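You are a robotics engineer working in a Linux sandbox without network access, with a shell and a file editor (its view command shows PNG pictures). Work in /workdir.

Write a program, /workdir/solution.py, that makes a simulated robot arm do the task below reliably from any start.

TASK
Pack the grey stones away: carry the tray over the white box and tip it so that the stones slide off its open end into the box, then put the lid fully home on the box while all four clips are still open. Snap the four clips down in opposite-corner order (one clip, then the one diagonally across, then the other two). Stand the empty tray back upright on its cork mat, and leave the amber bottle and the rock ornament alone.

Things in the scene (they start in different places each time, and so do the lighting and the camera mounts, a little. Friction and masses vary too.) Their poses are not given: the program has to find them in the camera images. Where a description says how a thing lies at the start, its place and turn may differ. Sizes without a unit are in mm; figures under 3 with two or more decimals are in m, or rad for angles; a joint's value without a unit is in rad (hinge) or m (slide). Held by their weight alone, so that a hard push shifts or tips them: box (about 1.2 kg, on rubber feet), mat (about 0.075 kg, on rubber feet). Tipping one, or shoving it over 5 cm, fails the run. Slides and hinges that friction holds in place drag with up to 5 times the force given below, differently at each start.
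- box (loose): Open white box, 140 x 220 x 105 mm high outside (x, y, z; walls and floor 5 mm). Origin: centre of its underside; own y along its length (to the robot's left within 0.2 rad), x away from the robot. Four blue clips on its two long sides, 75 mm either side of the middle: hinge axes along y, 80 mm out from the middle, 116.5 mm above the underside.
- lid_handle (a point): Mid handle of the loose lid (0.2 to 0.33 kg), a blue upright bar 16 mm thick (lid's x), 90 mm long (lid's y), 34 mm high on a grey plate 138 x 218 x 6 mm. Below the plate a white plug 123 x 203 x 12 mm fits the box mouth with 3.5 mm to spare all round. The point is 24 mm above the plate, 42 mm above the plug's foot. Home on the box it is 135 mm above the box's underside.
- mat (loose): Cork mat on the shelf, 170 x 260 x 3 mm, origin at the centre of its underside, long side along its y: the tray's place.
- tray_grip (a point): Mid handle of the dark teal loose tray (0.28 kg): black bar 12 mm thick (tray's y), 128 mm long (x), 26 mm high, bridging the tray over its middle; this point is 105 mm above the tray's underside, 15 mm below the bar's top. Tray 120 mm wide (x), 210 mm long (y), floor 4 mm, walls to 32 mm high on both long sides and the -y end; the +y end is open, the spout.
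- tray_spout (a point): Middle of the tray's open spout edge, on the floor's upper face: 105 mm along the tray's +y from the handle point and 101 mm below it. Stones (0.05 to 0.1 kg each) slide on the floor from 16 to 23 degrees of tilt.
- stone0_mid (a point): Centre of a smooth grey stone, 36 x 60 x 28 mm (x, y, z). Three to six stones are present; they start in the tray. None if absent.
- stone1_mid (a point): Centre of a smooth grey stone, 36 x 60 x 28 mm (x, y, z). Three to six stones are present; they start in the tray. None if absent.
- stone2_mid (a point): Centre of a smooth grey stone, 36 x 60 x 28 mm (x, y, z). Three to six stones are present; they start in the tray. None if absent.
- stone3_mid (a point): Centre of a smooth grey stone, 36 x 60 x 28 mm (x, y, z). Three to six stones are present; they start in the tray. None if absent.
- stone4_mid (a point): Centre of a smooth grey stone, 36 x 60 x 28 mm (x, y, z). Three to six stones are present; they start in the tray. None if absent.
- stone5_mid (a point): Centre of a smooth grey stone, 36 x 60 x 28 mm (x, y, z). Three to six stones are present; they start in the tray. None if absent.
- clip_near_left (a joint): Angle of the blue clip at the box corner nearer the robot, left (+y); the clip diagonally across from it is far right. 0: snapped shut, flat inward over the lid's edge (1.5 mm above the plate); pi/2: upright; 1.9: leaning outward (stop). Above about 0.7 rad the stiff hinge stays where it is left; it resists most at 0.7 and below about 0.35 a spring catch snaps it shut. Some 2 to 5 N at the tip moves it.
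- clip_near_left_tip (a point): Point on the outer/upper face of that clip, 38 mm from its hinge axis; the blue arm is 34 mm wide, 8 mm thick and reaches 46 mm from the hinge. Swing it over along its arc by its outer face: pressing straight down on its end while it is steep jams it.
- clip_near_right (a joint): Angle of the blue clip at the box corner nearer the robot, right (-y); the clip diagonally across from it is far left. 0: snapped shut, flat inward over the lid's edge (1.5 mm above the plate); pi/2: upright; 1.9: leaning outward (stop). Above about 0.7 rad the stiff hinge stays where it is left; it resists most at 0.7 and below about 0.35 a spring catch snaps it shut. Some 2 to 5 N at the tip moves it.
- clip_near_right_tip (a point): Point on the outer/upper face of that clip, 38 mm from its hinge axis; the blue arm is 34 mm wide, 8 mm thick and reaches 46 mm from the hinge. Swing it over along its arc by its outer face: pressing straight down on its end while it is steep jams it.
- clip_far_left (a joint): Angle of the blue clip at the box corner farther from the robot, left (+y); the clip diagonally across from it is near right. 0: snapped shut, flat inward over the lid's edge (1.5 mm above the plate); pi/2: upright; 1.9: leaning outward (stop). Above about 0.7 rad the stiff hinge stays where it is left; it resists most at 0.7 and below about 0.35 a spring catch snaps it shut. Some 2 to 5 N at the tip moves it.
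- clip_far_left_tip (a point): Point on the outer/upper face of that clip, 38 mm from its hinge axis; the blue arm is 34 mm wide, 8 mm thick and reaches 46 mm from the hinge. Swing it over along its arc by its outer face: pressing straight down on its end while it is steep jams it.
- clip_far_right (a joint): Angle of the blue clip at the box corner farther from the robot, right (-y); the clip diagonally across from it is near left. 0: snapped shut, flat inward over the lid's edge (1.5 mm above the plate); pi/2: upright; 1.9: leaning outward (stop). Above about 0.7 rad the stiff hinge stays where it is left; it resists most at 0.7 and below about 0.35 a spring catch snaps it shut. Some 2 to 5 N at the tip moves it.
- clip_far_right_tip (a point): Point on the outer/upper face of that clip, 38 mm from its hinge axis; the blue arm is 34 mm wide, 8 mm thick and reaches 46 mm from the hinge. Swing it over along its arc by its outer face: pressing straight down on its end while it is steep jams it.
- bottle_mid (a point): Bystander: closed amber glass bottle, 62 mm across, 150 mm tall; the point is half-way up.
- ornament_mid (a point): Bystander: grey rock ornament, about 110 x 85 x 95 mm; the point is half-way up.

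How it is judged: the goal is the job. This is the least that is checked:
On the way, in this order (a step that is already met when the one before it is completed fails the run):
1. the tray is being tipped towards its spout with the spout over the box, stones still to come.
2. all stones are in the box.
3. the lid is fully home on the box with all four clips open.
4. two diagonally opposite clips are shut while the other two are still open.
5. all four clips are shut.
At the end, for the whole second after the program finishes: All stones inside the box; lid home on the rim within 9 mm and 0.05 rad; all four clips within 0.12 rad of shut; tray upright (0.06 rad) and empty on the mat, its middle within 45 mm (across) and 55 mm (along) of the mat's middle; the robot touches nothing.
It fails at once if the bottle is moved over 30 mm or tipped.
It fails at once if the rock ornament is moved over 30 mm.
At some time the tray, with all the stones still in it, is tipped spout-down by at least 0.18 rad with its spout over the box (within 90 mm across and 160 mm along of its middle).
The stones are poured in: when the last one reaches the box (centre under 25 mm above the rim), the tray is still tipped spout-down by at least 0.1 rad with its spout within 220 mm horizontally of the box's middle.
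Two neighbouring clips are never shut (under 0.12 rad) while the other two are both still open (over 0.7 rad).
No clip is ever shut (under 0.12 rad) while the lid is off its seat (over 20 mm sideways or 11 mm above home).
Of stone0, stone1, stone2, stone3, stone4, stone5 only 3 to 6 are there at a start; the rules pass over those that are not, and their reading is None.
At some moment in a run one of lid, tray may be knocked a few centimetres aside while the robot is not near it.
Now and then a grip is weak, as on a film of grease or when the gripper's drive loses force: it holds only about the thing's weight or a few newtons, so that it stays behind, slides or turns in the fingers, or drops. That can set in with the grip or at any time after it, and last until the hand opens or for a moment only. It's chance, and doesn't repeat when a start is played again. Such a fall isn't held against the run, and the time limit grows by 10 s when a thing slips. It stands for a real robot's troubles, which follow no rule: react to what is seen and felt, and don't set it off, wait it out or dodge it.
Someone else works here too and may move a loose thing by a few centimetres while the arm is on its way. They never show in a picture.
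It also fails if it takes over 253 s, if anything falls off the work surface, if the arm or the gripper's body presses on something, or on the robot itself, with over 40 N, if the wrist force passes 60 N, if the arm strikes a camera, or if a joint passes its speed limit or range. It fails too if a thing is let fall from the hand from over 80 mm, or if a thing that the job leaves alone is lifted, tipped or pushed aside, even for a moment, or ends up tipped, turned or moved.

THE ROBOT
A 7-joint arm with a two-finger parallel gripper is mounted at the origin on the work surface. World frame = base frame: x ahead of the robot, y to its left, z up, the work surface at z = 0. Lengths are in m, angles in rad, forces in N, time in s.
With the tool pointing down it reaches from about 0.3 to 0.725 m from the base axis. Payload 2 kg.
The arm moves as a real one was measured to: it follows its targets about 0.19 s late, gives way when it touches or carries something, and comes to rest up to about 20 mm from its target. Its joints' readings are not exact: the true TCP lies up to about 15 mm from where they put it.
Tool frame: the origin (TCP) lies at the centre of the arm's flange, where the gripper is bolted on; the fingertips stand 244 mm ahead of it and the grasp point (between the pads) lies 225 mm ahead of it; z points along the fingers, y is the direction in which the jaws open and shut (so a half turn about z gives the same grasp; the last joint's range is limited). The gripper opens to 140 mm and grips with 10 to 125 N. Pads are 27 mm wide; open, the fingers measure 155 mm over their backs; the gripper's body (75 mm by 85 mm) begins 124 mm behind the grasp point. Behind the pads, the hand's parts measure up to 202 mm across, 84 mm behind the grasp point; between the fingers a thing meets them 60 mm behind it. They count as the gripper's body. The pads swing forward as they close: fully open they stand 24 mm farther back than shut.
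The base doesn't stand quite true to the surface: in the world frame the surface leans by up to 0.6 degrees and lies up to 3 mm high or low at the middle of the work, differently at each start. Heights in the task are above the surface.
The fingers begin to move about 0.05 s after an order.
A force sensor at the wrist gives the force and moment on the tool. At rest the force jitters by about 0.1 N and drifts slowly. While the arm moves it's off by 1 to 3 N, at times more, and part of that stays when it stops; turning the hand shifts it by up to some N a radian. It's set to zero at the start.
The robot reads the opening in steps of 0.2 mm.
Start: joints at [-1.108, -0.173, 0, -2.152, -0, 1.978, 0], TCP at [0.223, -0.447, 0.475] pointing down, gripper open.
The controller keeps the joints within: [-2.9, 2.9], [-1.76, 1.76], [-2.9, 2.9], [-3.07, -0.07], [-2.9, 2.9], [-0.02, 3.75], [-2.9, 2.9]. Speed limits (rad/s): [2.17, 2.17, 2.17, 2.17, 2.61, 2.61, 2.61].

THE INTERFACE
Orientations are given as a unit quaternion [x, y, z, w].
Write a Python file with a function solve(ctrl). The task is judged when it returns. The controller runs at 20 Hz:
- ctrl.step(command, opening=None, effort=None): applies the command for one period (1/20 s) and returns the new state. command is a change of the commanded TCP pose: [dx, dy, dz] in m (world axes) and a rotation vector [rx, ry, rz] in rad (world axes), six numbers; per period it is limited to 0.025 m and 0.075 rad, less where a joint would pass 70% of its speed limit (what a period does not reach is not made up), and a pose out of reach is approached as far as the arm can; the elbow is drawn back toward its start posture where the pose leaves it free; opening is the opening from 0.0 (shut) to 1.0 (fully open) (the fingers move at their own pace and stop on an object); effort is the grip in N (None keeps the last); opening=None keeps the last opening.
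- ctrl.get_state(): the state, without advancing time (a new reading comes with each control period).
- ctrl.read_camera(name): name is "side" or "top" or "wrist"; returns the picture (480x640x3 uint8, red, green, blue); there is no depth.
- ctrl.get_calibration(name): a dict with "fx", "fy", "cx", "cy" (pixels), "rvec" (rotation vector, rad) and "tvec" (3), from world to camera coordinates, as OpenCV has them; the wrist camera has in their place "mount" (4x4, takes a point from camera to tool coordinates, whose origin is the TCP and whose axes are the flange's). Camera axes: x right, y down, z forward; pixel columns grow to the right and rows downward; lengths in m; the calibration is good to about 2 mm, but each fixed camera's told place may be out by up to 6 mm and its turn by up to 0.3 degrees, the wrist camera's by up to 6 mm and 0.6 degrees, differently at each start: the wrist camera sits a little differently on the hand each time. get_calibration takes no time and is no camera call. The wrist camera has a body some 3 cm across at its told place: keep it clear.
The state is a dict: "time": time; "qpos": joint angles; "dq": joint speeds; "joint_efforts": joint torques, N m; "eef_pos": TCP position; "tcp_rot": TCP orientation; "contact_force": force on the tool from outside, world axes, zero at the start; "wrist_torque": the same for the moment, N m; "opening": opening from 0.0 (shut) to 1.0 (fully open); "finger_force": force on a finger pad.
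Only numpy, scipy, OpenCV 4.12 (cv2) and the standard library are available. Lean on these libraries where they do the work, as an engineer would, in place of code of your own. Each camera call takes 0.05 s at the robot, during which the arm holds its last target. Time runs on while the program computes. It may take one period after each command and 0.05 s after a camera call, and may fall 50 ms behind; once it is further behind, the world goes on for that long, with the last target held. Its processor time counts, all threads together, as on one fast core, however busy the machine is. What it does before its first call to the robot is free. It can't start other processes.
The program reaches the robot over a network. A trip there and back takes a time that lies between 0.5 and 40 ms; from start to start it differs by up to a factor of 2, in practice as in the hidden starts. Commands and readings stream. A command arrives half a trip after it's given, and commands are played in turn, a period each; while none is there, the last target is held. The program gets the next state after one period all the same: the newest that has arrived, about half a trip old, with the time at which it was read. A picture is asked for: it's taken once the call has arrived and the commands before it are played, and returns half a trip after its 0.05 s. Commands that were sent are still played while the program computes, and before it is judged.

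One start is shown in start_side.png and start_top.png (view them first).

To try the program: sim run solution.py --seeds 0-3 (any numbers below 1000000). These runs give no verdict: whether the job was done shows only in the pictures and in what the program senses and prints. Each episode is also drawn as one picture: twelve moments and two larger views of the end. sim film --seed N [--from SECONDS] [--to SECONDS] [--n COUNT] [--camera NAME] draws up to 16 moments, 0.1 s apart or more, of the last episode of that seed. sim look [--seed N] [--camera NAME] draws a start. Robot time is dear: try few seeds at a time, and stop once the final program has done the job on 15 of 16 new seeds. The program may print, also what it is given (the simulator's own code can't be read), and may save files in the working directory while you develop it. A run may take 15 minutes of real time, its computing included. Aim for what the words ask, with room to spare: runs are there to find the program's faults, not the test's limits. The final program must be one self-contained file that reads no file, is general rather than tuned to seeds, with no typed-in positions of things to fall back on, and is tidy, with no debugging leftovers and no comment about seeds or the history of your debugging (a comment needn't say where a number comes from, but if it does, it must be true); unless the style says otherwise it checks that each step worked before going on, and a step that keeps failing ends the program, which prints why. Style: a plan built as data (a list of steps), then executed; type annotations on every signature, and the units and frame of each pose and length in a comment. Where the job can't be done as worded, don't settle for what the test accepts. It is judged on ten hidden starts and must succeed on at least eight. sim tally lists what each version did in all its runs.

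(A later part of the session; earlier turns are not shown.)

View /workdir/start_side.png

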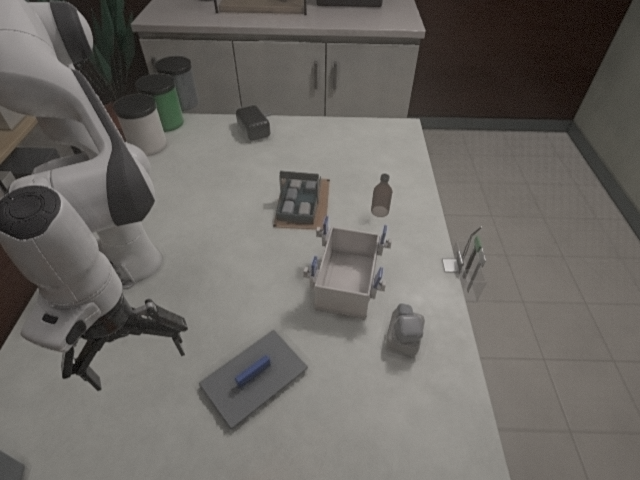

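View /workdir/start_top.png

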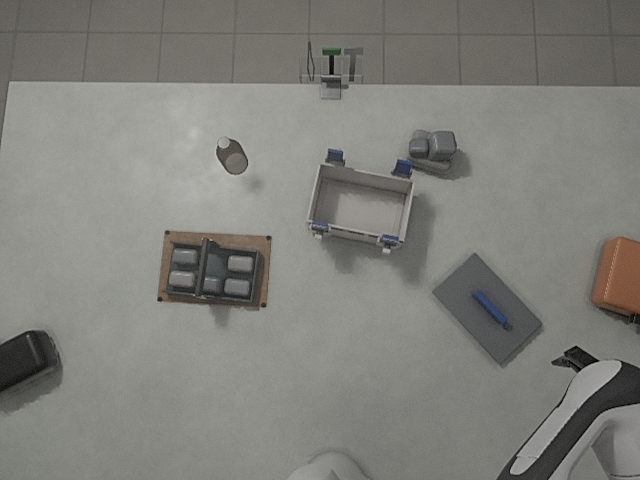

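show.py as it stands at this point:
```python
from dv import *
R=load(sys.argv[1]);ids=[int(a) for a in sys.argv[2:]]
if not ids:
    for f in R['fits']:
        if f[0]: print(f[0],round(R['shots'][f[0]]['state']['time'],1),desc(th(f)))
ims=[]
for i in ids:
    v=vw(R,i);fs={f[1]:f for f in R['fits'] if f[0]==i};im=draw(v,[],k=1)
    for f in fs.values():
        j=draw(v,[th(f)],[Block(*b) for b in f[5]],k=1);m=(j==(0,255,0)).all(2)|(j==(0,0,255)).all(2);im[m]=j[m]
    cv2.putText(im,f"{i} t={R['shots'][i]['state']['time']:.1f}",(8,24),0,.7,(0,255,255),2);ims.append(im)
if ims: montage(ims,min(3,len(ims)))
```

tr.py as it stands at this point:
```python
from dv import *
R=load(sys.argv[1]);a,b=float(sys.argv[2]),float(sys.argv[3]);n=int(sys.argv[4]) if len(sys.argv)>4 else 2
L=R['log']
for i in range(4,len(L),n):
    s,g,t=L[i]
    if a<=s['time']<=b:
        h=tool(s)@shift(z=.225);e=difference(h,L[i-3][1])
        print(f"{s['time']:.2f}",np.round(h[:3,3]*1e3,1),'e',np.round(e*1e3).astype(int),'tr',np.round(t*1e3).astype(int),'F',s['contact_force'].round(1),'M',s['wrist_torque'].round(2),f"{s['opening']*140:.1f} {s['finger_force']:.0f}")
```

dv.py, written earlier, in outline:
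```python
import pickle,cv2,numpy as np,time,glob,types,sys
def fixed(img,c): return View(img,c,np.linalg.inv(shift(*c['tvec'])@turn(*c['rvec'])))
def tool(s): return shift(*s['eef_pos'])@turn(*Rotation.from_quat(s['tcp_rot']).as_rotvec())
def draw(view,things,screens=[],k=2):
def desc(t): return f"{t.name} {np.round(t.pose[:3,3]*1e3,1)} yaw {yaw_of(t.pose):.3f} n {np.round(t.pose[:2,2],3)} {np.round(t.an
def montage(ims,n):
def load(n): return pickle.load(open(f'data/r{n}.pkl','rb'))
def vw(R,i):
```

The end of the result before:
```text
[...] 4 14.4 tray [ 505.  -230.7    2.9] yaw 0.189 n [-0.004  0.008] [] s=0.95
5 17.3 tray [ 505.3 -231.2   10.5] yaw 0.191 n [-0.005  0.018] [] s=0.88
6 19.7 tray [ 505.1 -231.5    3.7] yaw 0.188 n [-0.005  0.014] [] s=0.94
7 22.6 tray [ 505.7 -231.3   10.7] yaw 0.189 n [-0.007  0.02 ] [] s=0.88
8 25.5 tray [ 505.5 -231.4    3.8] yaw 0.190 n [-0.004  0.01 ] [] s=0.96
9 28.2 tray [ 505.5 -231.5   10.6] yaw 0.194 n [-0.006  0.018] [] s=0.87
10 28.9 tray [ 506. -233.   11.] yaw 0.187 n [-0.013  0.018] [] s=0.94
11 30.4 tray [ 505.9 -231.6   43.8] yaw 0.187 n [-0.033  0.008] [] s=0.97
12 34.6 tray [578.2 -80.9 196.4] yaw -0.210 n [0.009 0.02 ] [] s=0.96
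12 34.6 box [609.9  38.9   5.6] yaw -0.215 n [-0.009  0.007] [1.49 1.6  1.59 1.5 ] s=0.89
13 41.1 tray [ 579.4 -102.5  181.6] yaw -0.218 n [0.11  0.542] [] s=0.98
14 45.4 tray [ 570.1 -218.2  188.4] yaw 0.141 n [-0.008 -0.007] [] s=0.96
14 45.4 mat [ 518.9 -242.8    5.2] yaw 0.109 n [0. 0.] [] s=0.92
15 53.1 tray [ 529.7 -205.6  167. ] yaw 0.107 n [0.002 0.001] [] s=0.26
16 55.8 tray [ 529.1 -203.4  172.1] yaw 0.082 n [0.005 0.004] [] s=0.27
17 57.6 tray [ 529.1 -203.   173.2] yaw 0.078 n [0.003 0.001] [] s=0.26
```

```bash
cd /workdir; python3 show.py 0 2 3 4 5 10 11 12 13 14; python3 tr.py 0 13 18.5 4; python3 tr.py 0 28 50 6
```

View /workdir/m.png

```text
13.06 [ 502.6 -229.9  148. ] e [ -2   2 -11   8   0  -2] tr [  4  -3  -1 -13 -10 -26] F [-2.9 -1.4 -0. ] M [-0.12  0.09  0.02] 70.0 0
13.26 [ 505.8 -230.2  150.7] e [ 1  2 -8  6 -5 -6] tr [  4  -4   5 -16 -10 -24] F [-3.1 -1.3 -0.5] M [-0.12  0.11  0.03] 70.0 0
13.46 [ 509.7 -232.   154.7] e [  5   0  -4   2 -14  -7] tr [  3  -5   8 -18  -6 -21] F [-3.4 -0.9 -0. ] M [-0.11  0.12  0.04] 70.0 0
13.66 [ 511.1 -233.4  157.4] e [  7  -1  -1  -2 -18  -6] tr [  0  -5   9 -18   3 -18] F [-2.9 -1.6 -0.4] M [-0.12  0.12  0.03] 70.0 0
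13.86 [ 509.6 -233.8  158.5] e [  5  -2   0  -3 -14  -3] tr [ -4  -4  10 -17  12 -16] F [-3.1 -1.3 -0.1] M [-0.1   0.11  0.02] 70.0 0
14.06 [ 506.6 -233.2  158.7] e [ 2 -1  0 -2 -6 -1] tr [ -6  -4  10 -16  17 -15] F [-3.1 -0.8 -0.1] M [-0.09  0.11  0.03] 70.0 0
14.26 [ 504.8 -232.6  158.8] e [ 0  0  0 -1 -1  0] tr [ -6  -3  10 -16  19 -15] F [-3.1 -1.3 -0.2] M [-0.1   0.1   0.03] 70.0 0
14.66 [ 504.2 -232.4  158.7] e [0 0 0 0 1 0] tr [ -6  -3  10 -16  19 -15] F [-3.1 -1.4 -0.2] M [-0.12  0.08  0.03] 70.0 0
14.86 [ 504.1 -231.7  159.3] e [ 0  0  0 -1  2  0] tr [ -6  -3  10 -16  19 -15] F [-3.1 -1.6 -0.3] M [-0.11  0.08  0.03] 70.0 0
15.06 [ 504.2 -230.5  160.9] e [ 0 -1  0 -3  2 -1] tr [ -6  -3  10 -15  18 -15] F [-3.1 -1.1 -0.1] M [-0.11  0.09  0.03] 70.0 0
15.26 [ 504.2 -230.4  161.5] e [ 0  0  1 -3  1 -1] tr [ -6  -3  10 -14  18 -15] F [-3.2 -1.5 -0. ] M [-0.12  0.08  0.03] 70.0 0
15.46 [ 503.8 -230.5  161.1] e [-1  0  6 -2  2 -1] tr [ -6  -3  10 -13  18 -15] F [-2.8 -1.4  0.5] M [-0.13  0.07  0.03] 70.0 0
15.66 [ 499.2 -228.7  154.1] e [-5  1 11  3 15 -2] tr [ -5  -3  10 -13  16 -15] F [-2.2 -1.4 -0.4] M [-0.1   0.07  0.02] 70.0 0
15.86 [ 498.2 -228.4  142. ] e [-6  2 11  5 19 -1] tr [ -3  -3  10 -14  10 -14] F [-3.1 -1.1 -0.1] M [-0.11  0.07  0.03] 70.0 0
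16.06 [ 500.3 -229.3  129.2] e [-4  1 10  2 15 -1] tr [ -1  -4  10 -16   3 -14] F [-2.6 -1.5  0. ] M [-0.11  0.06  0.03] 70.0 0
16.26 [ 502.2 -230.1  117.1] e [-2  0 10 -1 10  0] tr [  1  -4  10 -16  -2 -14] F [-3.  -1.5 -0. ] M [-0.11  0.06  0.04] 70.0 0
16.46 [ 503.  -230.5  110. ] e [-2 -1  9 -2  8  0] tr [  1  -4   7 -15  -6 -14] F [-2.9 -1.5 -0.3] M [-0.1   0.07  0.03] 70.0 0
16.66 [ 504.4 -231.   108.6] e [ 0 -1  8 -4  3  0] tr [  2  -4   2 -15  -9 -14] F [-3.  -1.1  0.1] M [-0.1   0.07  0.03] 70.0 0
16.86 [ 504.3 -231.1  104.6] e [ 0 -1  4 -5  1  0] tr [  2  -3  -1 -13  -9 -14] F [-2.8 -1.3  0. ] M [-0.1   0.08  0.02] 70.0 0
17.06 [ 503.9 -230.9  100.7] e [-1 -1  0 -5  2  0] tr [  2  -3  -2 -10  -9 -14] F [-2.8 -1.4  0.1] M [-0.1   0.07  0.03] 70.0 0
17.42 [ 503.9 -230.9   99.4] e [-1 -1 -1 -4  2  0] tr [  2  -2  -2  -9 -10 -14] F [-3.  -1.5 -0.2] M [-0.11  0.08  0.03] 70.0 0
17.62 [ 504.  -230.9   99.5] e [-1 -1 -2 -4  2  0] tr [  2  -2  -1  -7 -11 -14] F [-3.1 -1.4 -0.5] M [-0.1   0.11  0.03] 70.0 0
17.82 [ 508.5 -232.7  110.6] e [  4  -3 -13  -9 -10   0] tr [  2  -2   3  -6 -10 -14] F [-3.  -1.4 -1.5] M [-0.1   0.09  0.02] 70.0 0
18.02 [ 510.8 -233.4  143.4] e [  6  -3  -9 -10 -15   0] tr [  0  -1  11  -2  -6 -14] F [-3.2 -1.1 -0.2] M [-0.1   0.07  0.02] 70.0 0
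18.22 [ 509.1 -232.3  167.6] e [  4  -2   6 -10 -19  -1] tr [ -2   1  13   2   1 -14] F [-3.5 -2.1  0.3] M [-0.11  0.13  0.03] 70.0 0
18.42 [ 506.7 -229.3  173.2] e [  2   0   6   1 -13   1] tr [ -3   1  11   3   8 -14] F [-3.1 -1.5  0.2] M [-0.1   0.12  0.02] 70.0 0
28.38 [ 505.8 -231.   102.9] e [ 1 -1  1 -1  1 -3] tr [  3   0   1   6 -17  11] F [-3.  -1.4  0. ] M [-0.1   0.08  0.03] 70.0 0
28.68 [ 506.2 -230.5  103.1] e [ 1  0  1  0 -1 -2] tr [  3   0   1   6 -17  11] F [-2.3 -0.1 -0.7] M [ 0.14 -0.    0.01] 10.5 78
29.04 [ 506.2 -230.4  103. ] e [ 1  0  1  0 -1 -2] tr [  3   0   1   6 -17  12] F [-3.3 -0.5  1.5] M [-0.13  0.29  0.01] 10.5 78
29.34 [ 506.3 -230.5  103.1] e [ 1  0 -4  0 -1 -2] tr [  3   0   1   6 -17  12] F [-2.4 -0.9 -2.1] M [-0.25  0.03  0.03] 10.5 78
29.64 [ 506.7 -231.3  107.8] e [  2  -1 -18  -2  -5  -2] tr [  2   0   9   6 -17  13] F [-2.8 -1.1 -7. ] M [-0.02  0.09  0.03] 10.5 78
29.94 [ 506.1 -230.9  126.7] e [ 1  0 -5 -2 -6 -2] tr [  1   0  22   6 -13  14] F [-2.8 -1.  -5.6] M [-0.01  0.1   0.03] 10.5 78
30.24 [ 505.3 -230.2  136.3] e [ 0  0  5 -1 -5 -1] tr [ 1  0 22  7 -8 14] F [-2.8 -1.2 -5.3] M [-0.    0.1   0.03] 10.5 78
30.61 [ 504.2 -229.6  136.5] e [-1  1  4  1 -1 -1] tr [ 1  0 19  7 -7 15] F [-2.7 -1.3 -6.2] M [-0.01  0.08  0.02] 10.5 78
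30.91 [ 505.7 -230.2  166.7] e [ 1  0 -4  5  8 -1] tr [ 1  0 23  5 -9 15] F [-3.  -1.6 -7.2] M [-0.04  0.04  0.03] 10.5 78
31.21 [ 507.7 -231.1  246.5] e [ 3 -1  7  2 -2 -2] tr [  0   0  31   3 -11  15] F [-2.7 -1.3 -4.7] M [-0.04  0.05  0.02] 10.5 78
31.51 [ 505.7 -230.3  301.7] e [  1   0  16  -1 -11  -2] tr [-1  0 28  3 -8 16] F [-3.6 -1.  -3.2] M [-0.01  0.15  0.03] 10.5 78
31.81 [ 509.  -219.9  301.3] e [-2 -2 12  2 -4 21] tr [ 0  1 19  3 -3 10] F [-3.6 -2.8 -4.8] M [-0.29  0.21  0.05] 10.5 78
32.11 [ 534.3 -161.6  290.4] e [-5  3  1  7  2 20] tr [  5   7  15   1  -2 -17] F [-3.4 -1.3 -5.8] M [-0.11  0.09  0.03] 10.5 78
32.41 [573.2 -88.5 287.7] e [ 3 16 -1 13 -9  5] tr [  9   7  15  -4   0 -41] F [-1.9  1.3 -5.7] M [ 0.24 -0.16  0.01] 10.5 78
32.71 [590.7 -64.6 287.6] e [  7  13  -1  15  -4 -13] tr [  7  -1  16 -14   6 -46] F [-1.8  0.5 -5.2] M [ 0.16 -0.19  0.  ] 10.5 78
33.01 [589.7 -77.2 288.3] e [  6   0  -1   3   2 -30] tr [  2  -8  16 -21   7 -30] F [-2.6 -0.6 -5.1] M [-0.03 -0.12  0.02] 10.5 78
33.31 [588.9 -80.7 288.2] e [  5  -3  -1  -1   4 -33] tr [ -2  -6  16 -22   5  -3] F [-2.  -0.2 -5.4] M [ 0.01 -0.13  0.02] 10.5 78
33.61 [589.2 -78.1 288.3] e [  5   0  -1  -1   4 -15] tr [ -6  -5  17 -22   2  19] F [-2.1 -0.3 -5.6] M [ 0.06 -0.14  0.02] 10.5 78
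33.91 [587.9 -78.4 290.2] e [ 4 -1  1 -3  2  1] tr [-10  -5  17 -21   1  24] F [-2.  -0.8 -5. ] M [ 0.04 -0.14  0.03] 10.5 78
34.21 [583.1 -79.  290.4] e [-1 -1  1 -4  5  3] tr [-11  -4  16 -19  -1  22] F [-2.4 -0.5 -5.4] M [ 0.05 -0.12  0.02] 10.5 78
34.51 [580.6 -78.9 289.5] e [-3 -1  1 -5  8  3] tr [-10  -3  15 -16  -6  21] F [-2.1 -0.7 -5.2] M [ 0.05 -0.15  0.02] 10.5 78
35.17 [580.3 -77.  288.8] e [-4 -2  0 -7 11  6] tr [ -8  -3  15 -13 -11  19] F [-2.2 -1.4 -5.2] M [-0.04 -0.16  0.01] 10.5 78
35.48 [581.5 -65.6 285.7] e [ -5  -4   1 -15  18  28] tr [ -5   1  14  -7 -21  10] F [-3.  -0.5 -5.5] M [ 0.11 -0.13  0.01] 10.5 78
35.77 [584.3 -57.7 280.9] e [-3  2  0  8  5 24] tr [ -3   2  14  -4 -27  -7] F [-2.  -0.8 -5.4] M [ 0.07 -0.14  0.02] 10.5 78
36.08 [582.9 -50.1 270.8] e [-5  4  2 13  0  6] tr [ -1   0  12 -18 -28 -16] F [-2.3 -0.4 -5. ] M [ 0.3  -0.13  0.01] 10.5 78
36.38 [584.1 -43.6 254.9] e [-6  3  1  0  0 -2] tr [  3  -1   9 -28 -27 -17] F [-2.6 -0.8 -5.3] M [ 0.65 -0.22  0.  ] 10.5 78
36.67 [587.2 -38.2 237.9] e [-4  4 -5 -3  2 -3] tr [  6  -2   9 -32 -26 -16] F [-2.1 -0.4 -6.3] M [ 0.94 -0.29  0.  ] 10.5 78
36.98 [588.3 -37.5 234.9] e [-3  3 -6 -4  1 -2] tr [  8  -4  12 -31 -27 -15] F [-2.4 -0.3 -5.6] M [ 0.97 -0.24 -0.02] 10.5 78
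37.27 [592.1 -40.9 239.5] e [  1   1  -2  -2 -10  -1] tr [  9  -5  15 -31 -25 -14] F [-2.3 -1.1 -5.6] M [ 0.94 -0.25 -0.  ] 10.5 78
37.58 [595.5 -42.9 241.6] e [  5   1  -1   1 -19   5] tr [  7  -6  15 -32 -17 -15] F [-2.2 -0.8 -5.9] M [ 1.05 -0.28  0.02] 10.5 78
37.88 [593.5 -45.5 242.7] e [  3   1  -1   1 -10   5] tr [  5  -6  16 -35  -7 -18] F [-2.3 -0.5 -5.7] M [ 1.17 -0.29 -0.01] 10.5 78
38.17 [590.9 -48.9 245.3] e [ 1  0 -1 -1 -3  3] tr [  4  -7  17 -37  -3 -20] F [-2.3 -1.  -5.8] M [ 1.31 -0.35 -0.  ] 10.5 78
38.48 [589.5 -52.6 247.4] e [ 1  0  0 -2  1  1] tr [  3  -7  17 -40  -2 -21] F [-2.2 -0.7 -5.9] M [ 1.42 -0.38 -0.01] 10.5 78
38.77 [588.4 -56.4 249.1] e [ 0 -1  0 -4  2  1] tr [  3  -7  17 -41  -2 -21] F [-2.1 -0.8 -6. ] M [ 1.42 -0.38 -0.02] 10.5 78
39.08 [587.8 -59.8 251.3] e [ 0 -1  1 -7  2  1] tr [  3  -7  17 -41  -2 -21] F [-2.5 -0.2 -5. ] M [ 1.3  -0.33 -0.01] 10.5 78
39.38 [588.4 -61.1 256.5] e [ 1 -1  5 -5 -3  2] tr [  2  -6  16 -40  -2 -21] F [-2.5 -0.3 -3.2] M [ 1.31 -0.31 -0.01] 10.5 79
39.67 [587.9 -61.8 254.8] e [ 1  0  3 -3 -2  1] tr [  2  -6  14 -39  -1 -21] F [-2.4 -0.4 -3.1] M [ 1.36 -0.32 -0.02] 10.5 79
39.98 [587.4 -62.4 253.3] e [ 1 -1  1 -6  1  0] tr [  1  -6  13 -38   0 -21] F [-2.3 -0.9 -3.7] M [ 1.36 -0.34 -0.01] 10.5 79
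40.27 [586.3 -57.5 256.8] e [-2 -1  1 -3  2  1] tr [  2  -5  13 -40   0 -21] F [-2.4 -0.7 -3. ] M [ 1.5  -0.36 -0.03] 10.5 79
40.58 [588.5 -49.  258.2] e [ 0  3 -1 -1  2  3] tr [  2  -5  13 -43   0 -22] F [-2.1 -0.  -3.5] M [ 1.73 -0.41 -0.03] 10.5 79
40.88 [590.6 -50.1 258.4] e [ 2  1 -1 -6  1 -1] tr [  2  -5  13 -43   0 -22] F [-2.9 -0.6 -3.2] M [ 1.7  -0.4  -0.02] 10.5 79
41.24 [591.  -51.4 259.6] e [  2   0   0 -10  -1  -3] tr [  2  -5  13 -41   0 -21] F [-2.4 -0.6 -3.6] M [ 1.72 -0.41 -0.03] 10.5 79
41.54 [591.8 -53.6 261.5] e [  3  -2   0 -25   0  -8] tr [  1  -4  13 -34   0 -20] F [-2.3 -0.4 -3.7] M [ 1.69 -0.45  0.02] 10.5 79
41.84 [590.5 -54.7 269.7] e [  3   0   0 -36   9 -34] tr [-1 -4 14 -2 -4 -7] F [-3.  -0.4 -4.3] M [ 1.52 -0.38 -0.04] 10.5 79
42.14 [592.1 -62.6 285.2] e [  5  -3   7   0   6 -23] tr [ -3  -4  13  26 -12  11] F [-2.  -0.8 -3.2] M [ 0.82 -0.29  0.  ] 10.5 79
42.44 [586.4 -67.4 289. ] e [ 0 -6  6 19  6 -7] tr [ -5  -1   9  35 -19  21] F [-2.5 -1.  -2.3] M [ 0.26 -0.12  0.01] 10.5 79
42.74 [583.6 -64.8 286. ] e [-3 -3  1 18  5  3] tr [ -4   1   8  33 -24  22] F [-2.1 -0.9 -2.9] M [-0.04 -0.04  0.01] 10.5 79
43.04 [584.  -63.4 284. ] e [-2 -2 -1 14  1  5] tr [ -3   3   8  27 -26  20] F [-2.5 -0.5 -2.5] M [-0.12 -0.02  0.02] 10.5 79
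43.34 [584.7 -61.1 282.1] e [-1  1 -1 15 -1 10] tr [ -2   3   8  19 -26  16] F [-2.4  0.7 -2.9] M [ 0.07 -0.03  0.01] 10.5 79
43.64 [580.1 -95.9 282.1] e [-2  4 -1 15 -3  5] tr [ -2  -3   8  11 -26  19] F [-1.5  0.4 -2.4] M [ 0.1  -0.06  0.01] 10.5 79
43.94 [ 564.2 -171.6  282.9] e [-10  -4   0  13 -10   1] tr [  0 -10   9   3 -23  32] F [-3.6 -1.2 -2.6] M [-0.23  0.11  0.04] 10.5 79
44.24 [ 563.2 -222.4  283.1] e [ -6  -9   0   3 -20   6] tr [  6 -10   9  -2 -13  41] F [-2.8 -2.6 -2.7] M [-0.34  0.1   0.04] 10.5 79
44.54 [ 574.2 -221.8  280.7] e [  5  -5  -2   0 -16  24] tr [ 7 -4  9 -3  3 32] F [-2.6 -1.3 -2.9] M [-0.1  -0.01  0.03] 10.5 79
44.84 [ 574.9 -214.3  282. ] e [ 6  2 -1  6 -4 36] tr [ 2 -3 11 -4 11  7] F [-3.  -0.9 -3. ] M [-0.09 -0.01  0.03] 10.5 79
45.14 [ 572.3 -216.5  282.2] e [ 3  0 -1  9  0 17] tr [ -2  -4  11 -10  12 -18] F [-3.2 -1.7 -2.8] M [-0.15 -0.01  0.03] 10.5 79
45.60 [ 571.8 -217.7  282. ] e [ 3 -1 -1  4  2 -3] tr [ -4  -4  12 -14  12 -23] F [-2.7 -0.8 -2.9] M [-0.07 -0.03  0.03] 10.5 79
45.90 [ 557.9 -231.3  282.8] e [  9  -4   0  -2   7 -12] tr [ -8  -4  12 -15  11 -22] F [-1.7 -1.4 -3. ] M [-0.06 -0.19  0.02] 10.5 79
46.20 [ 520.7 -246.3  286.1] e [ -1  -5   3   3  14 -35] tr [-15  -2  12 -15   6 -11] F [-3.1 -2.3 -2.2] M [-0.25  0.01  0.03] 10.5 79
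46.50 [ 512.2 -240.2  258. ] e [ -9   2   5   5  11 -27] tr [-11  -1   6 -18  -3   9] F [-2.8 -0.8 -2.4] M [-0.13 -0.09  0.04] 10.5 79
46.80 [ 512.1 -237.3  182.3] e [ -9   4  -2   0   5 -10] tr [ -6  -3  -3 -19  -6  20] F [-3.5 -0.7 -2.2] M [-0.07 -0.05  0.03] 10.5 79
47.10 [ 513.  -239.9  117.2] e [ -8   2 -13  -5  11   0] tr [ -1  -5  -3 -18 -11  23] F [-3.1 -0.7 -3.7] M [-0.07 -0.06  0.03] 10.5 79
47.40 [ 517.2 -241.9  109. ] e [ -4   0 -13  -7   6   3] tr [  5  -6   7 -14 -19  22] F [-3.  -0.9 -3. ] M [-0.06 -0.03  0.03] 10.5 79
47.70 [ 526.1 -245.4  117.7] e [  5  -4  -4 -14 -13   4] tr [  5  -5  14  -6 -18  20] F [-3.1 -1.3 -2.6] M [-0.07 -0.02  0.03] 10.5 79
48.00 [ 526.7 -245.7  122.3] e [  5  -4   0 -13 -15   3] tr [ 0 -1 16  5 -5 18] F [-2.5 -1.1 -2.9] M [-0.07 -0.02  0.02] 10.5 79
48.30 [ 522.  -243.3  122.4] e [ 1 -1  1 -5 -2  3] tr [-2  1 15 12  2 17] F [-3.  -1.3 -2.5] M [-0.08 -0.02  0.02] 10.5 79
48.60 [ 520.7 -242.3  122.1] e [-1 -1  0 -2  2  3] tr [-2  1 15 14  2 15] F [-2.6 -1.3 -2.8] M [-0.1  -0.05  0.03] 10.5 79
48.90 [ 520.7 -242.1  122. ] e [-1  0  7 -1  2  3] tr [-2  2 15 14  1 14] F [-2.6 -1.2 -2.4] M [-0.1  -0.06  0.03] 10.5 79
49.20 [ 517.7 -240.7  116.5] e [-4  1 11  4 11  3] tr [-1  1 15 14 -1 13] F [-3.3 -0.7 -2.4] M [-0.11 -0.07  0.03] 10.5 79
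49.50 [ 516.3 -239.9  107.9] e [-5  2 11  7 18  3] tr [  2   1  15  11 -10  12] F [-3.4 -0.8 -0.8] M [-0.05  0.04  0.01] 10.5 80
49.80 [ 520.  -241.2  105.9] e [-1  1 18  2  4  4] tr [  3   0  15   8 -17  11] F [-4.4 -0.2  3.1] M [-0.15  0.34 -0.05] 10.5 80
```

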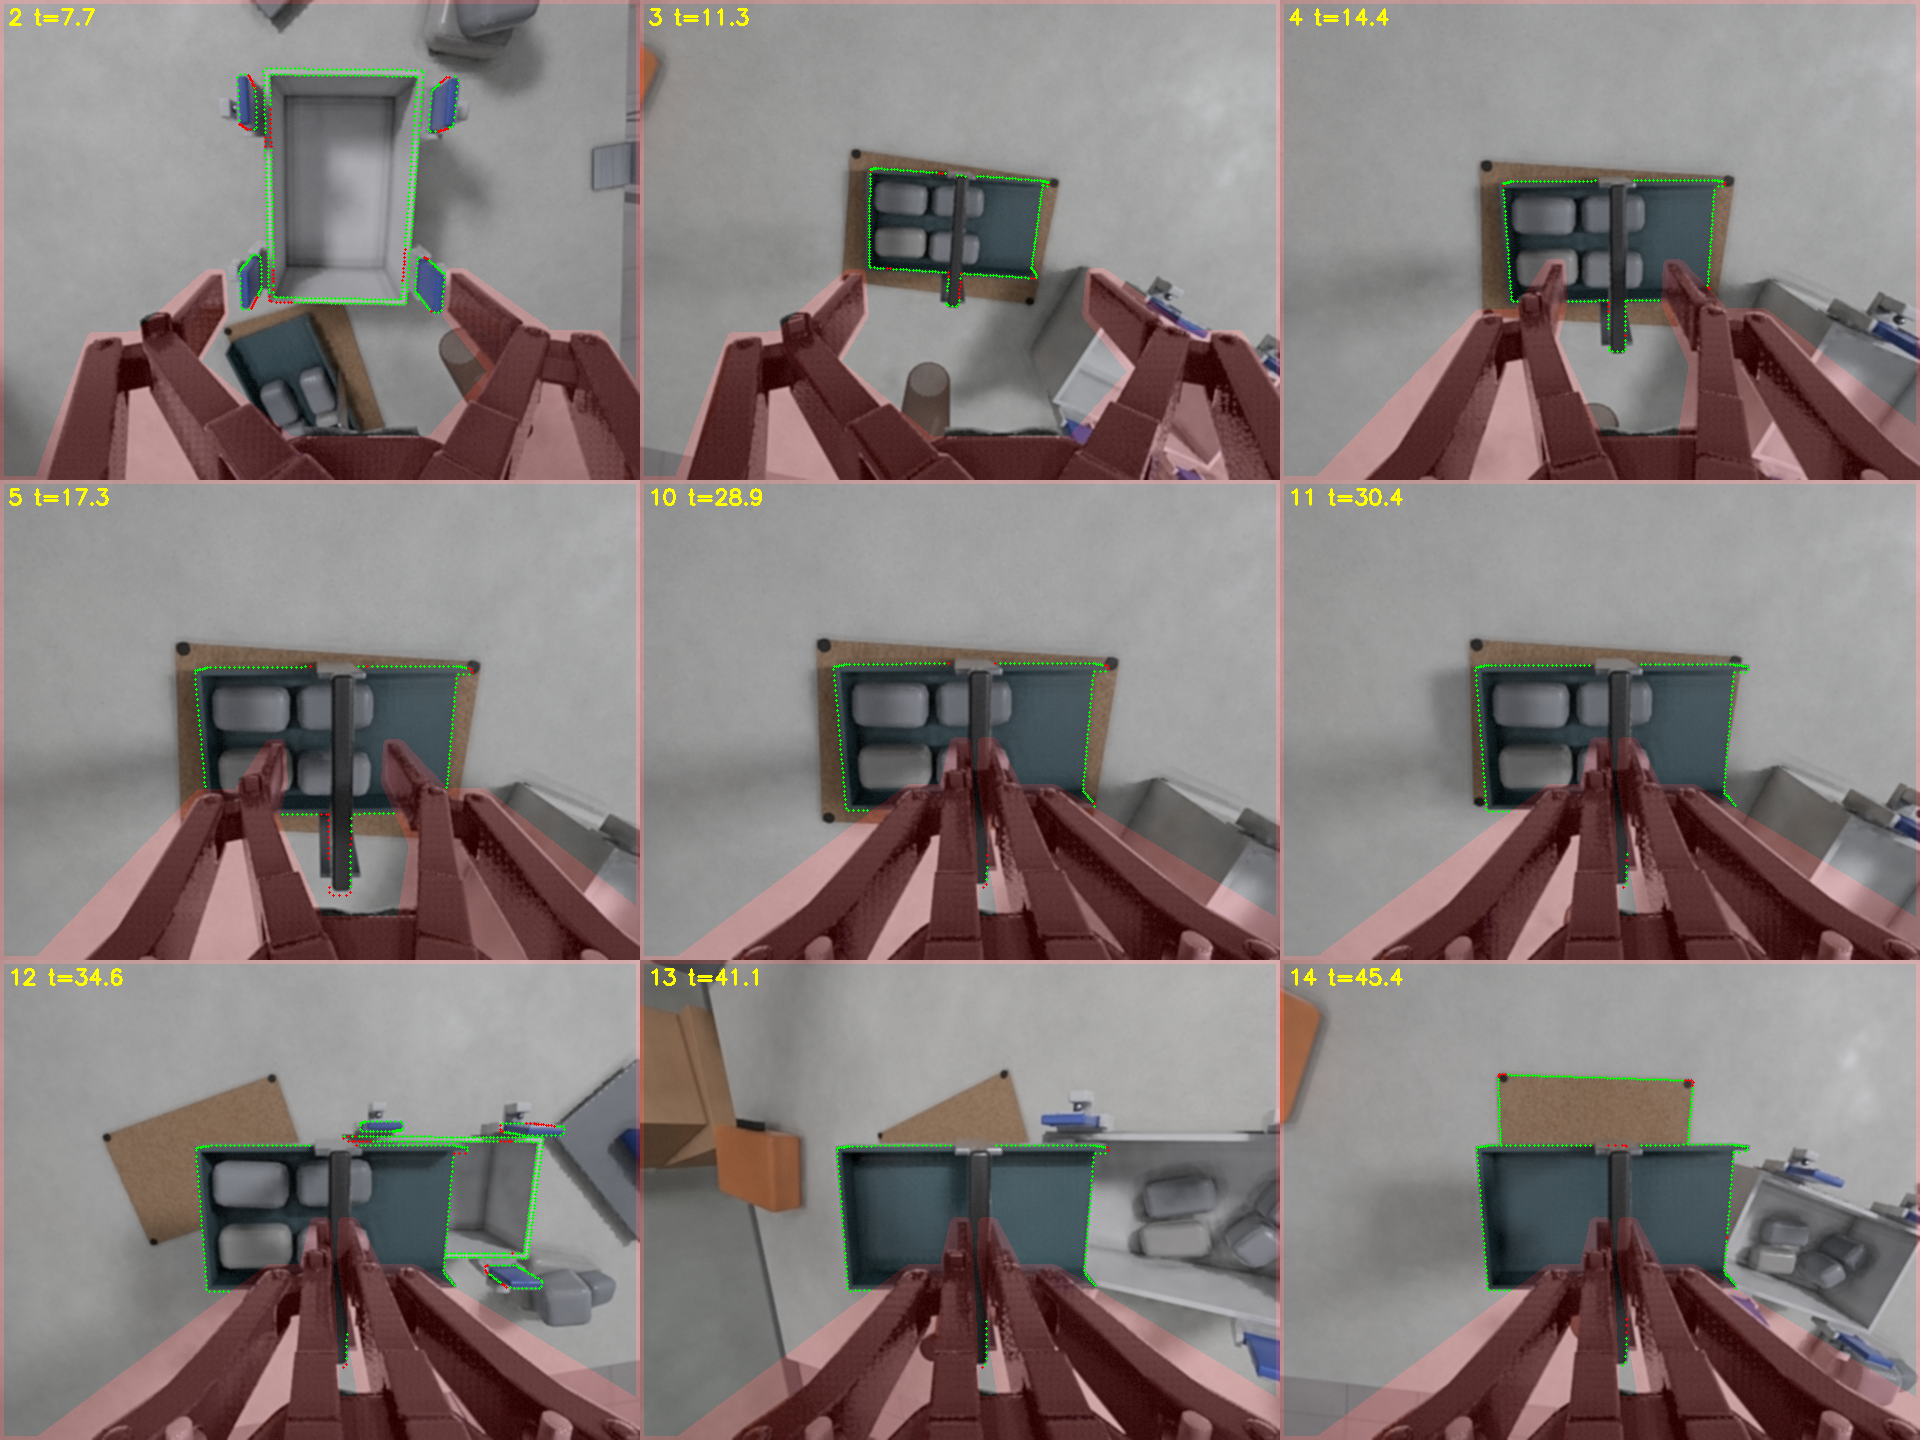

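```bash
cd /workdir; cat > a4.py <<'E'
from dv import *
DH=[(0,.333,0),(0,0,-np.pi/2),(0,.316,np.pi/2),(.0825,0,np.pi/2),(-.0825,.384,-np.pi/2),(0,0,np.pi/2),(.088,.107,np.pi/2)]
def fk(q):
    T=np.eye(4);F=[]
    for (a,d,al),x in zip(DH,q): T=T@turn(x=al)@shift(a,0,d)@turn(z=x);F.append(T)
    return T,np.array([np.r_[np.cross(f[:3,2],T[:3,3]-f[:3,3]),f[:3,2]] for f in F]).T
def series(L):
    Q=[];C=[]
    for s,cmd in L:
        q=s['qpos'].copy()
        for _ in range(3):
            T,J=fk(q);ix=[0,1,3,4,5,6];q[ix]+=np.linalg.solve(J[:,ix],difference(cmd,T))
        Q.append(s['qpos']);C.append(q)
    return np.array([s['time'] for s,_ in L]),np.array(Q),np.array(C)
if __name__=='__main__':
  d=pickle.load(open('data/p1.pkl','rb'))
  s=d['log'][300][2];print(difference(fk(s['qpos'])[0],tool(s)))
  t,Q,C=series([(s,shift(*p)@turn(*Rotation.from_quat(q).as_rotvec())) for p,q,s in d['log']])
  for i in range(4,len(t),5): print(f'{t[i]:.2f}','v',np.round((C[i-3]-C[i-4])*2000).astype(int),'e',np.round((C[i-3]-Q[i])*1e3).astype(int),'q3',round(Q[i,2],3))
E
python3 a4.py
cat > a5.py <<'E'
from dv import *
R=load(0);d=pickle.load(open('data/p1.pkl','rb'));c=d['cal']['wrist'];S=d['shots']
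M=np.linalg.inv(tool(R['shots'][2]['state']))@R['shots'][2]['pose']
K=np.array([[c['fx'],0,c['cx']],[0,c['fy'],c['cy']],[0,0,1]])
F={(f[0],f[1]):f for f in R['fits']}
cases=[(R['shots'][i]['img'],R['shots'][i]['state'],th(F[i,n])) for i,n in((2,'box'),(3,'tray'),(4,'tray'),(5,'tray'))]
lid=Thing('lid',lid_model,shift(.626,.356,.01)@turn(z=-1.026))
cases+=[(S[k][1]['wrist'],S[k][0],t) for k,t in((3,th(F[2,'box'])),(4,th(F[2,'box'])),(6,th(F[2,'box'])),(7,lid),(8,lid),(3,lid))]
for k1 in (-.09,-.06,-.03,0,.03):
  print(k1)
  for img,s,t in cases:
    v=View(cv2.undistort(img,K,np.array([k1,0,0,0])),c,tool(s)@M);v.mask_gripper(tool(s),s['opening']*.14)
    f=refine(search(t,[v],[],.015,0,.01),[v],[],NEAR_HAND);o,ok=match_edges(outline(f.blocks(),v,[],.004),v,3)
    print('  ',desc(f),round(np.mean(np.minimum(abs(o[ok]),2)),3))
E
python3 a5.py
```

```text
[ 0.  0. -0. -0. -0.  0.]
0.42 v [ 1  0  0  0  0  0 -1] e [0 0 0 0 0 0 0] q3 0.0
0.67 v [11 -3  0 -4  0  1 -8] e [ 10  -4   0  -5   0   2 -11] q3 0.0
0.92 v [ 22  -4   5  -7   1   3 -21] e [ 30 -13 -13 -14   1   7 -22] q3 0.018
1.17 v [ 30  -1  13  -4   3   4 -32] e [ 44 -20 -23 -21   5  15 -33] q3 0.054
1.42 v [ 34   9  18   5   3   4 -40] e [ 52  -9 -29 -13   5  18 -41] q3 0.101
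1.67 v [ 32  20  20  17   1   3 -42] e [ 50  20 -30  18   4   9 -46] q3 0.151
1.92 v [ 25  26  18  25  -3   1 -37] e [ 40  39 -24  45   1  -2 -47] q3 0.194
2.17 v [ 18  23  12  24  -5  -1 -27] e [ 25  39 -14  48 -10  -5 -40] q3 0.22
2.42 v [ 11  13   4  14  -3  -1 -14] e [ 10  31  -2  43 -21  -9 -28] q3 0.227
2.67 v [ 3  3  0  3 -1  0 -3] e [  2  20   0  33 -23 -11 -19] q3 0.227
2.92 v [ 2  0 -3  0  0  0  0] e [ -9  15   9  28 -22 -11 -14] q3 0.217
3.17 v [ 7  0 -7  0  0  0  0] e [ -9  15  11  27 -21 -11 -12] q3 0.199
3.42 v [ 7  0 -7  0  0  0  0] e [ -9  15  10  27 -21 -11 -13] q3 0.183
3.67 v [ 6  0 -6  0  0  0  0] e [ -8  15   9  27 -20 -11 -13] q3 0.168
4.08 v [ 1  1 -1 -2  0  3  0] e [ -4  15   4  26 -19  -9 -14] q3 0.153
4.33 v [  5   8  -5 -17  -1  25   1] e [ -6  14   7   0 -21  20 -12] q3 0.142
4.58 v [  5  13  -5 -18  -2  30   1] e [ -6   7   7 -14 -23  30  -9] q3 0.13
4.83 v [ 4  5 -4 -5  0 10  0] e [ -6  -3   6 -10 -23  22  -7] q3 0.119
5.08 v [ 4  0 -4  0  1  0  0] e [ -5  -7   5  -8 -22  16  -8] q3 0.11
5.33 v [ 3  0 -3  0  0  0  0] e [ -5  -7   5  -8 -20  15  -9] q3 0.102
5.58 v [ 3  0 -3  0  0  0  0] e [ -5  -7   5  -8 -19  15 -10] q3 0.094
5.83 v [ 3  0 -3  0  0  0  0] e [ -5  -7   4  -8 -18  15 -10] q3 0.087
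6.14 v [ 3  0 -2  0  0  0  1] e [ -3  -8   3  -8 -17  14 -10] q3 0.08
6.39 v [15 -6 -1  0  1 -6 22] e [  8 -16   0  -8 -16   6  21] q3 0.078
6.64 v [ 33 -10   0   4   1 -14  51] e [ 25 -27  -3  -3 -14 -21  52] q3 0.082
6.89 v [ 34  -5  12  17   0 -22  73] e [ 46 -20 -23  16 -13 -44  61] q3 0.116
7.14 v [ 30   6  18  32  -2 -26  76] e [ 46  -3 -26  32 -16 -49  62] q3 0.159
7.39 v [ 23  14  15  37  -4 -23  61] e [ 34  24 -18  55 -23 -51  59] q3 0.192
7.64 v [ 14  11   7  25  -3 -14  34] e [ 16  37  -5  62 -24 -48  49] q3 0.204
7.89 v [ 5  3  0  6 -1 -3  8] e [  6  27   0  50 -23 -44  37] q3 0.204
8.14 v [ 1  0 -1  0  0  0  0] e [ -2  18   7  39 -23 -40  32] q3 0.197
8.39 v [ 6  0 -7  0  1  0 -1] e [ -4  17  10  37 -21 -39  31] q3 0.18
8.64 v [ 6  0 -6  0  1  0 -1] e [ -4  17   9  37 -19 -38  29] q3 0.165
8.89 v [ 5  0 -6  0  1  0 -1] e [ -3  17   8  37 -17 -38  28] q3 0.151
9.31 v [ 1  0 -1 -2  0  2  0] e [  0  16   4  36 -14 -37  26] q3 0.138
9.56 v [  4   4  -4 -17   0  21   0] e [ -3  12   7   9 -14  -4  26] q3 0.127
9.81 v [  4   7  -4 -18   0  26   0] e [ -3   2   7 -16 -15  26  26] q3 0.116
10.06 v [ 4  3 -4 -6  0  9  0] e [ -2  -6   6 -12 -15  20  26] q3 0.106
10.31 v [ 3  0 -3  0  1  0  0] e [ -2  -8   5  -9 -13  14  25] q3 0.097
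10.56 v [ 3  0 -3  0  1  0  0] e [ -2  -8   5  -9 -12  14  24] q3 0.089
10.81 v [ 3  0 -3  0  1  0  0] e [ -1  -8   4  -9 -10  13  23] q3 0.082
11.06 v [ 2  0 -3  0  1  0  0] e [-1 -8  4 -9 -9 13 22] q3 0.076
11.47 v [ 1  0 -1  0  0  0  0] e [ 1 -8  2 -9 -7 13 21] q3 0.07
11.72 v [ 2  0 -2  0  0  0  0] e [-1 -8  3 -9 -7 13 21] q3 0.065
11.97 v [ 2  0 -2  0  0  0  0] e [-1 -8  3 -9 -6 13 20] q3 0.06
12.22 v [ 2  0 -2  0  0  0  0] e [ 0 -8  3 -9 -5 13 20] q3 0.055
12.47 v [ 1  0 -2  0  0  0  0] e [ 0 -8  2 -9 -4 13 19] q3 0.052
12.72 v [ 1  0 -1  0  0  0  0] e [ 0 -8  2 -9 -3 13 19] q3 0.048
13.15 v [0 0 0 0 0 0 0] e [ 1 -8  1 -9 -2 13 18] q3 0.044
13.40 v [ 1  0 -1  0  0  0  0] e [ 0 -8  2 -9 -2 13 18] q3 0.042
13.65 v [ 1  0 -1  0  0  0  0] e [ 0 -8  2 -9 -2 13 17] q3 0.039
13.90 v [ 1  0 -1  0  0  0  0] e [ 0 -8  1 -9 -1 13 17] q3 0.037
14.15 v [ 1  0 -1  0  0  0  0] e [ 0 -8  1 -9 -1 13 17] q3 0.034
14.40 v [ 1  0 -1  0  0  0  0] e [ 1 -8  1 -9  0 13 16] q3 0.032
14.65 v [ 1  0 -1  0  0  0 -2] e [ 1 -9  1 -9  0 13 15] q3 0.031
14.90 v [  0   0   0   1   0  -1 -24] e [  0  -9   0  -8   0  11 -15] q3 0.03
15.15 v [  0  -1   0   2   0  -3 -58] e [ -1 -11   0  -5   1   6 -42] q3 0.03
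15.40 v [  0  -1   0   3   0  -4 -91] e [ -1 -13   0   1   1  -3 -61] q3 0.03
15.65 v [   0   -2    0    4    0   -5 -112] e [ -1 -13   0   7   1 -14 -75] q3 0.03
15.90 v [  -1   -2    1    4    0   -5 -115] e [  0 -12  -3  12   1 -28 -83] q3 0.034
16.15 v [  -4   -1    4    3   -1   -5 -101] e [  2 -11  -6  15   0 -36 -80] q3 0.044
16.40 v [ -3  -1   3   2   0  -3 -72] e [  0 -11  -3  14  -1 -34 -67] q3 0.05
16.65 v [ -1   0   1   1   0  -2 -37] e [ -3 -11   0  13  -2 -32 -50] q3 0.052
16.90 v [ 0  0  0  0  0  0 -8] e [ -3 -11   0  13  -2 -31 -32] q3 0.052
17.15 v [0 0 0 0 0 0 0] e [ -3 -11   0  12  -2 -31 -22] q3 0.052
17.40 v [0 0 0 0 0 0 0] e [ -3 -11   0  12  -2 -31 -21] q3 0.052
17.65 v [0 0 0 0 0 0 0] e [ -3 -11   0  12  -2 -31 -20] q3 0.052
17.90 v [0 0 0 0 0 0 0] e [ -3 -11   0  12  -2 -31 -20] q3 0.052
18.32 v [1 0 0 0 0 0 3] e [ -2 -11   0  13  -2 -31 -18] q3 0.052
18.57 v [14  5  0  5  0  0 38] e [ 10  -4   0  19  -3 -30  27] q3 0.052
18.82 v [32 15  0 16 -1 -1 85] e [ 23  21  -3  40  -4 -30  62] q3 0.055
19.07 v [ 36  30   7  34  -4  -5 119] e [ 32  41 -12  64 -10 -37  79] q3 0.073
19.32 v [ 37  42   6  54  -5 -12 122] e [ 25  54  -5  86 -22 -51  88] q3 0.084
19.57 v [ 32  43   0  60  -3 -17  95] e [ 15  60   0 101 -27 -58  82] q3 0.085
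19.82 v [ 17  29   0  43  -2 -14  52] e [  7  54   2  96 -30 -59  64] q3 0.083
20.07 v [ 7  7 -5 11  2 -4 10] e [ -1  34   7  70 -29 -51  44] q3 0.072
20.32 v [ 3  0 -4  0  2  0 -1] e [  1  20   4  48 -23 -42  33] q3 0.064
20.57 v [ 2  0 -2  0  1  0 -1] e [  3  19   3  44 -19 -39  31] q3 0.058
20.82 v [ 1  0 -2  0  1  0 -1] e [  2  19   3  44 -16 -39  30] q3 0.053
21.07 v [ 1  0 -2  0  1  0 -1] e [  2  19   3  44 -14 -39  28] q3 0.049
21.48 v [ 0  0  0 -2  0  2  0] e [  3  19   1  42 -10 -38  27] q3 0.045
21.73 v [  1   4  -1 -19   0  23   0] e [ 2 13  2 13 -9 -3 26] q3 0.041
21.98 v [  1  10  -1 -23   0  34   0] e [  1   3   2 -19  -9  28  26] q3 0.038
22.23 v [  1  11  -1 -13   0  23   0] e [  1  -4   2 -18  -8  24  26] q3 0.034
22.48 v [ 1  2 -1 -2  1  4  0] e [  1  -9   1 -13  -7  16  26] q3 0.032
22.73 v [ 1  0 -1  0  0  0  0] e [  1 -10   1 -11  -6  12  25] q3 0.03
22.98 v [ 1  0 -1  0  0  0  0] e [  1 -10   1 -11  -4  12  24] q3 0.028
23.23 v [ 0  0 -1  0  0  0  0] e [  1 -10   1 -11  -3  12  24] q3 0.027
-0.09
   box [609.   45.2  13.4] yaw -0.214 n [-0.001  0.015] [1.48 1.62 1.56 1.51] s=0.83 0.661
   tray [ 504.4 -233.5    4.2] yaw 0.183 n [-0.004  0.016] [] s=0.94 0.657
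   tray [ 504.5 -230.6    7.4] yaw 0.191 n [-0.01   0.015] [] s=0.90 0.629
   tray [ 504.6 -231.2   14.4] yaw 0.191 n [-0.008  0.018] [] s=0.86 0.745
   box [608.5  42.1  13.1] yaw -0.215 n [-0.008  0.011] [1.52 1.62 1.61 1.49] s=0.92 0.501
   box [608.6  44.1  13.7] yaw -0.211 n [-0.011  0.01 ] [1.51 1.47 1.6  1.52] s=0.87 0.579
   box [610.7  43.6  12.7] yaw -0.212 n [-0.015  0.006] [1.48 1.6  1.59 1.5 ] s=0.83 0.548
   lid [627.1 354.3  13.3] yaw -1.028 n [-0.019  0.003] [] s=0.93 0.619
   lid [625.3 356.7  14.2] yaw -1.027 n [-0.03  -0.003] [] s=0.90 0.705
   lid [624.  344.2  36.3] yaw -0.996 n [ 0.015 -0.017] [] s=0.88 0.678
-0.06
   box [608.8  44.4  11.7] yaw -0.214 n [-0.     0.016] [1.48 1.63 1.56 1.5 ] s=0.83 0.572
   tray [ 504.6 -233.4    3.3] yaw 0.183 n [-0.004  0.015] [] s=0.92 0.614
   tray [ 504.7 -230.6    6.4] yaw 0.190 n [-0.01   0.015] [] s=0.92 0.604
   tray [ 504.9 -231.2   13. ] yaw 0.191 n [-0.008  0.019] [] s=0.86 0.681
   box [608.8  42.1  12.2] yaw -0.215 n [-0.009  0.011] [1.51 1.61 1.61 1.49] s=0.92 0.476
   box [608.9  43.8  12.5] yaw -0.211 n [-0.012  0.012] [1.51 1.48 1.6  1.51] s=0.89 0.555
   box [610.8  43.9  11.7] yaw -0.213 n [-0.014  0.007] [1.47 1.6  1.59 1.49] s=0.84 0.519
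   lid [627.4 354.5  12.3] yaw -1.028 n [-0.018  0.003] [] s=0.93 0.585
   lid [625.5 356.8  12.9] yaw -1.026 n [-0.026 -0.005] [] s=0.92 0.64
   lid [624.5 346.1  22.4] yaw -1.015 n [-0.013 -0.019] [] s=0.90 0.525
-0.03
   box [608.5  43.6  10.1] yaw -0.213 n [0.001 0.018] [1.48 1.6  1.57 1.49] s=0.83 0.521
   tray [ 504.8 -233.3    2.2] yaw 0.183 n [-0.004  0.015] [] s=0.93 0.598
   tray [ 504.9 -230.7    4.4] yaw 0.189 n [-0.007  0.012] [] s=0.95 0.574
   tray [ 505.1 -231.2   11.8] yaw 0.190 n [-0.007  0.02 ] [] s=0.86 0.642
   box [609.3  42.   11.2] yaw -0.215 n [-0.011  0.011] [1.51 1.61 1.6  1.49] s=0.92 0.474
   box [609.2  43.7  11.4] yaw -0.212 n [-0.013  0.013] [1.5  1.49 1.6  1.5 ] s=0.89 0.542
   box [610.8  44.1  10.6] yaw -0.213 n [-0.014  0.008] [1.47 1.6  1.58 1.49] s=0.84 0.499
   lid [627.7 354.6  11.4] yaw -1.029 n [-0.018  0.003] [] s=0.94 0.522
   lid [625.7 356.9  11.8] yaw -1.026 n [-0.025 -0.003] [] s=0.93 0.581
   lid [631.1 353.4   5.6] yaw -1.020 n [-0.009 -0.009] [] s=0.96 0.438
0
   box [608.4  42.9   8.6] yaw -0.213 n [0.    0.018] [1.48 1.59 1.57 1.49] s=0.83 0.507
   tray [ 504.9 -233.3    1. ] yaw 0.185 n [-0.004  0.015] [] s=0.93 0.588
   tray [ 505.1 -230.7    3.1] yaw 0.189 n [-0.007  0.01 ] [] s=0.96 0.542
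   tray [ 505.8 -228.7    5.7] yaw 0.184 n [-0.013  0.023] [] s=0.89 0.684
   box [609.7  41.9  10.3] yaw -0.215 n [-0.014  0.012] [1.51 1.6  1.6  1.48] s=0.92 0.469
   box [609.5  43.5  10.3] yaw -0.212 n [-0.015  0.014] [1.5  1.5  1.6  1.48] s=0.90 0.536
   box [610.8  44.2   9.7] yaw -0.213 n [-0.014  0.009] [1.47 1.59 1.58 1.48] s=0.84 0.482
   lid [627.9 354.8  10.6] yaw -1.029 n [-0.017  0.004] [] s=0.95 0.49
   lid [625.9 357.1  10.6] yaw -1.026 n [-0.023 -0.001] [] s=0.93 0.519
   lid [634.1 356.5  -7.1] yaw -1.031 n [-0.02   0.003] [] s=0.99 0.567
0.03
   box [608.1  41.8   7.1] yaw -0.213 n [0.002 0.024] [1.48 1.59 1.57 1.49] s=0.84 0.508
   tray [ 505.1 -233.2    0.3] yaw 0.185 n [-0.004  0.014] [] s=0.94 0.589
   tray [ 505.3 -230.8    2.1] yaw 0.188 n [-0.007  0.011] [] s=0.97 0.512
   tray [ 505.6 -231.3    9.4] yaw 0.191 n [-0.007  0.021] [] s=0.87 0.58
   box [610.1  41.8   9.4] yaw -0.215 n [-0.015  0.013] [1.51 1.59 1.6  1.48] s=0.93 0.483
   box [609.8  43.    9.2] yaw -0.213 n [-0.016  0.02 ] [1.5  1.47 1.59 1.47] s=0.88 0.546
   box [610.8  44.5   8.8] yaw -0.213 n [-0.013  0.01 ] [1.47 1.59 1.57 1.48] s=0.85 0.498
   lid [628.2 355.    9.8] yaw -1.028 n [-0.016  0.004] [] s=0.95 0.475
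   lid [626.  357.1   9.6] yaw -1.026 n [-0.021  0.002] [] s=0.93 0.465
   lid [632.2 354.3 -12.7] yaw -1.028 n [-0.032 -0.004] [] s=0.82 1.034
```

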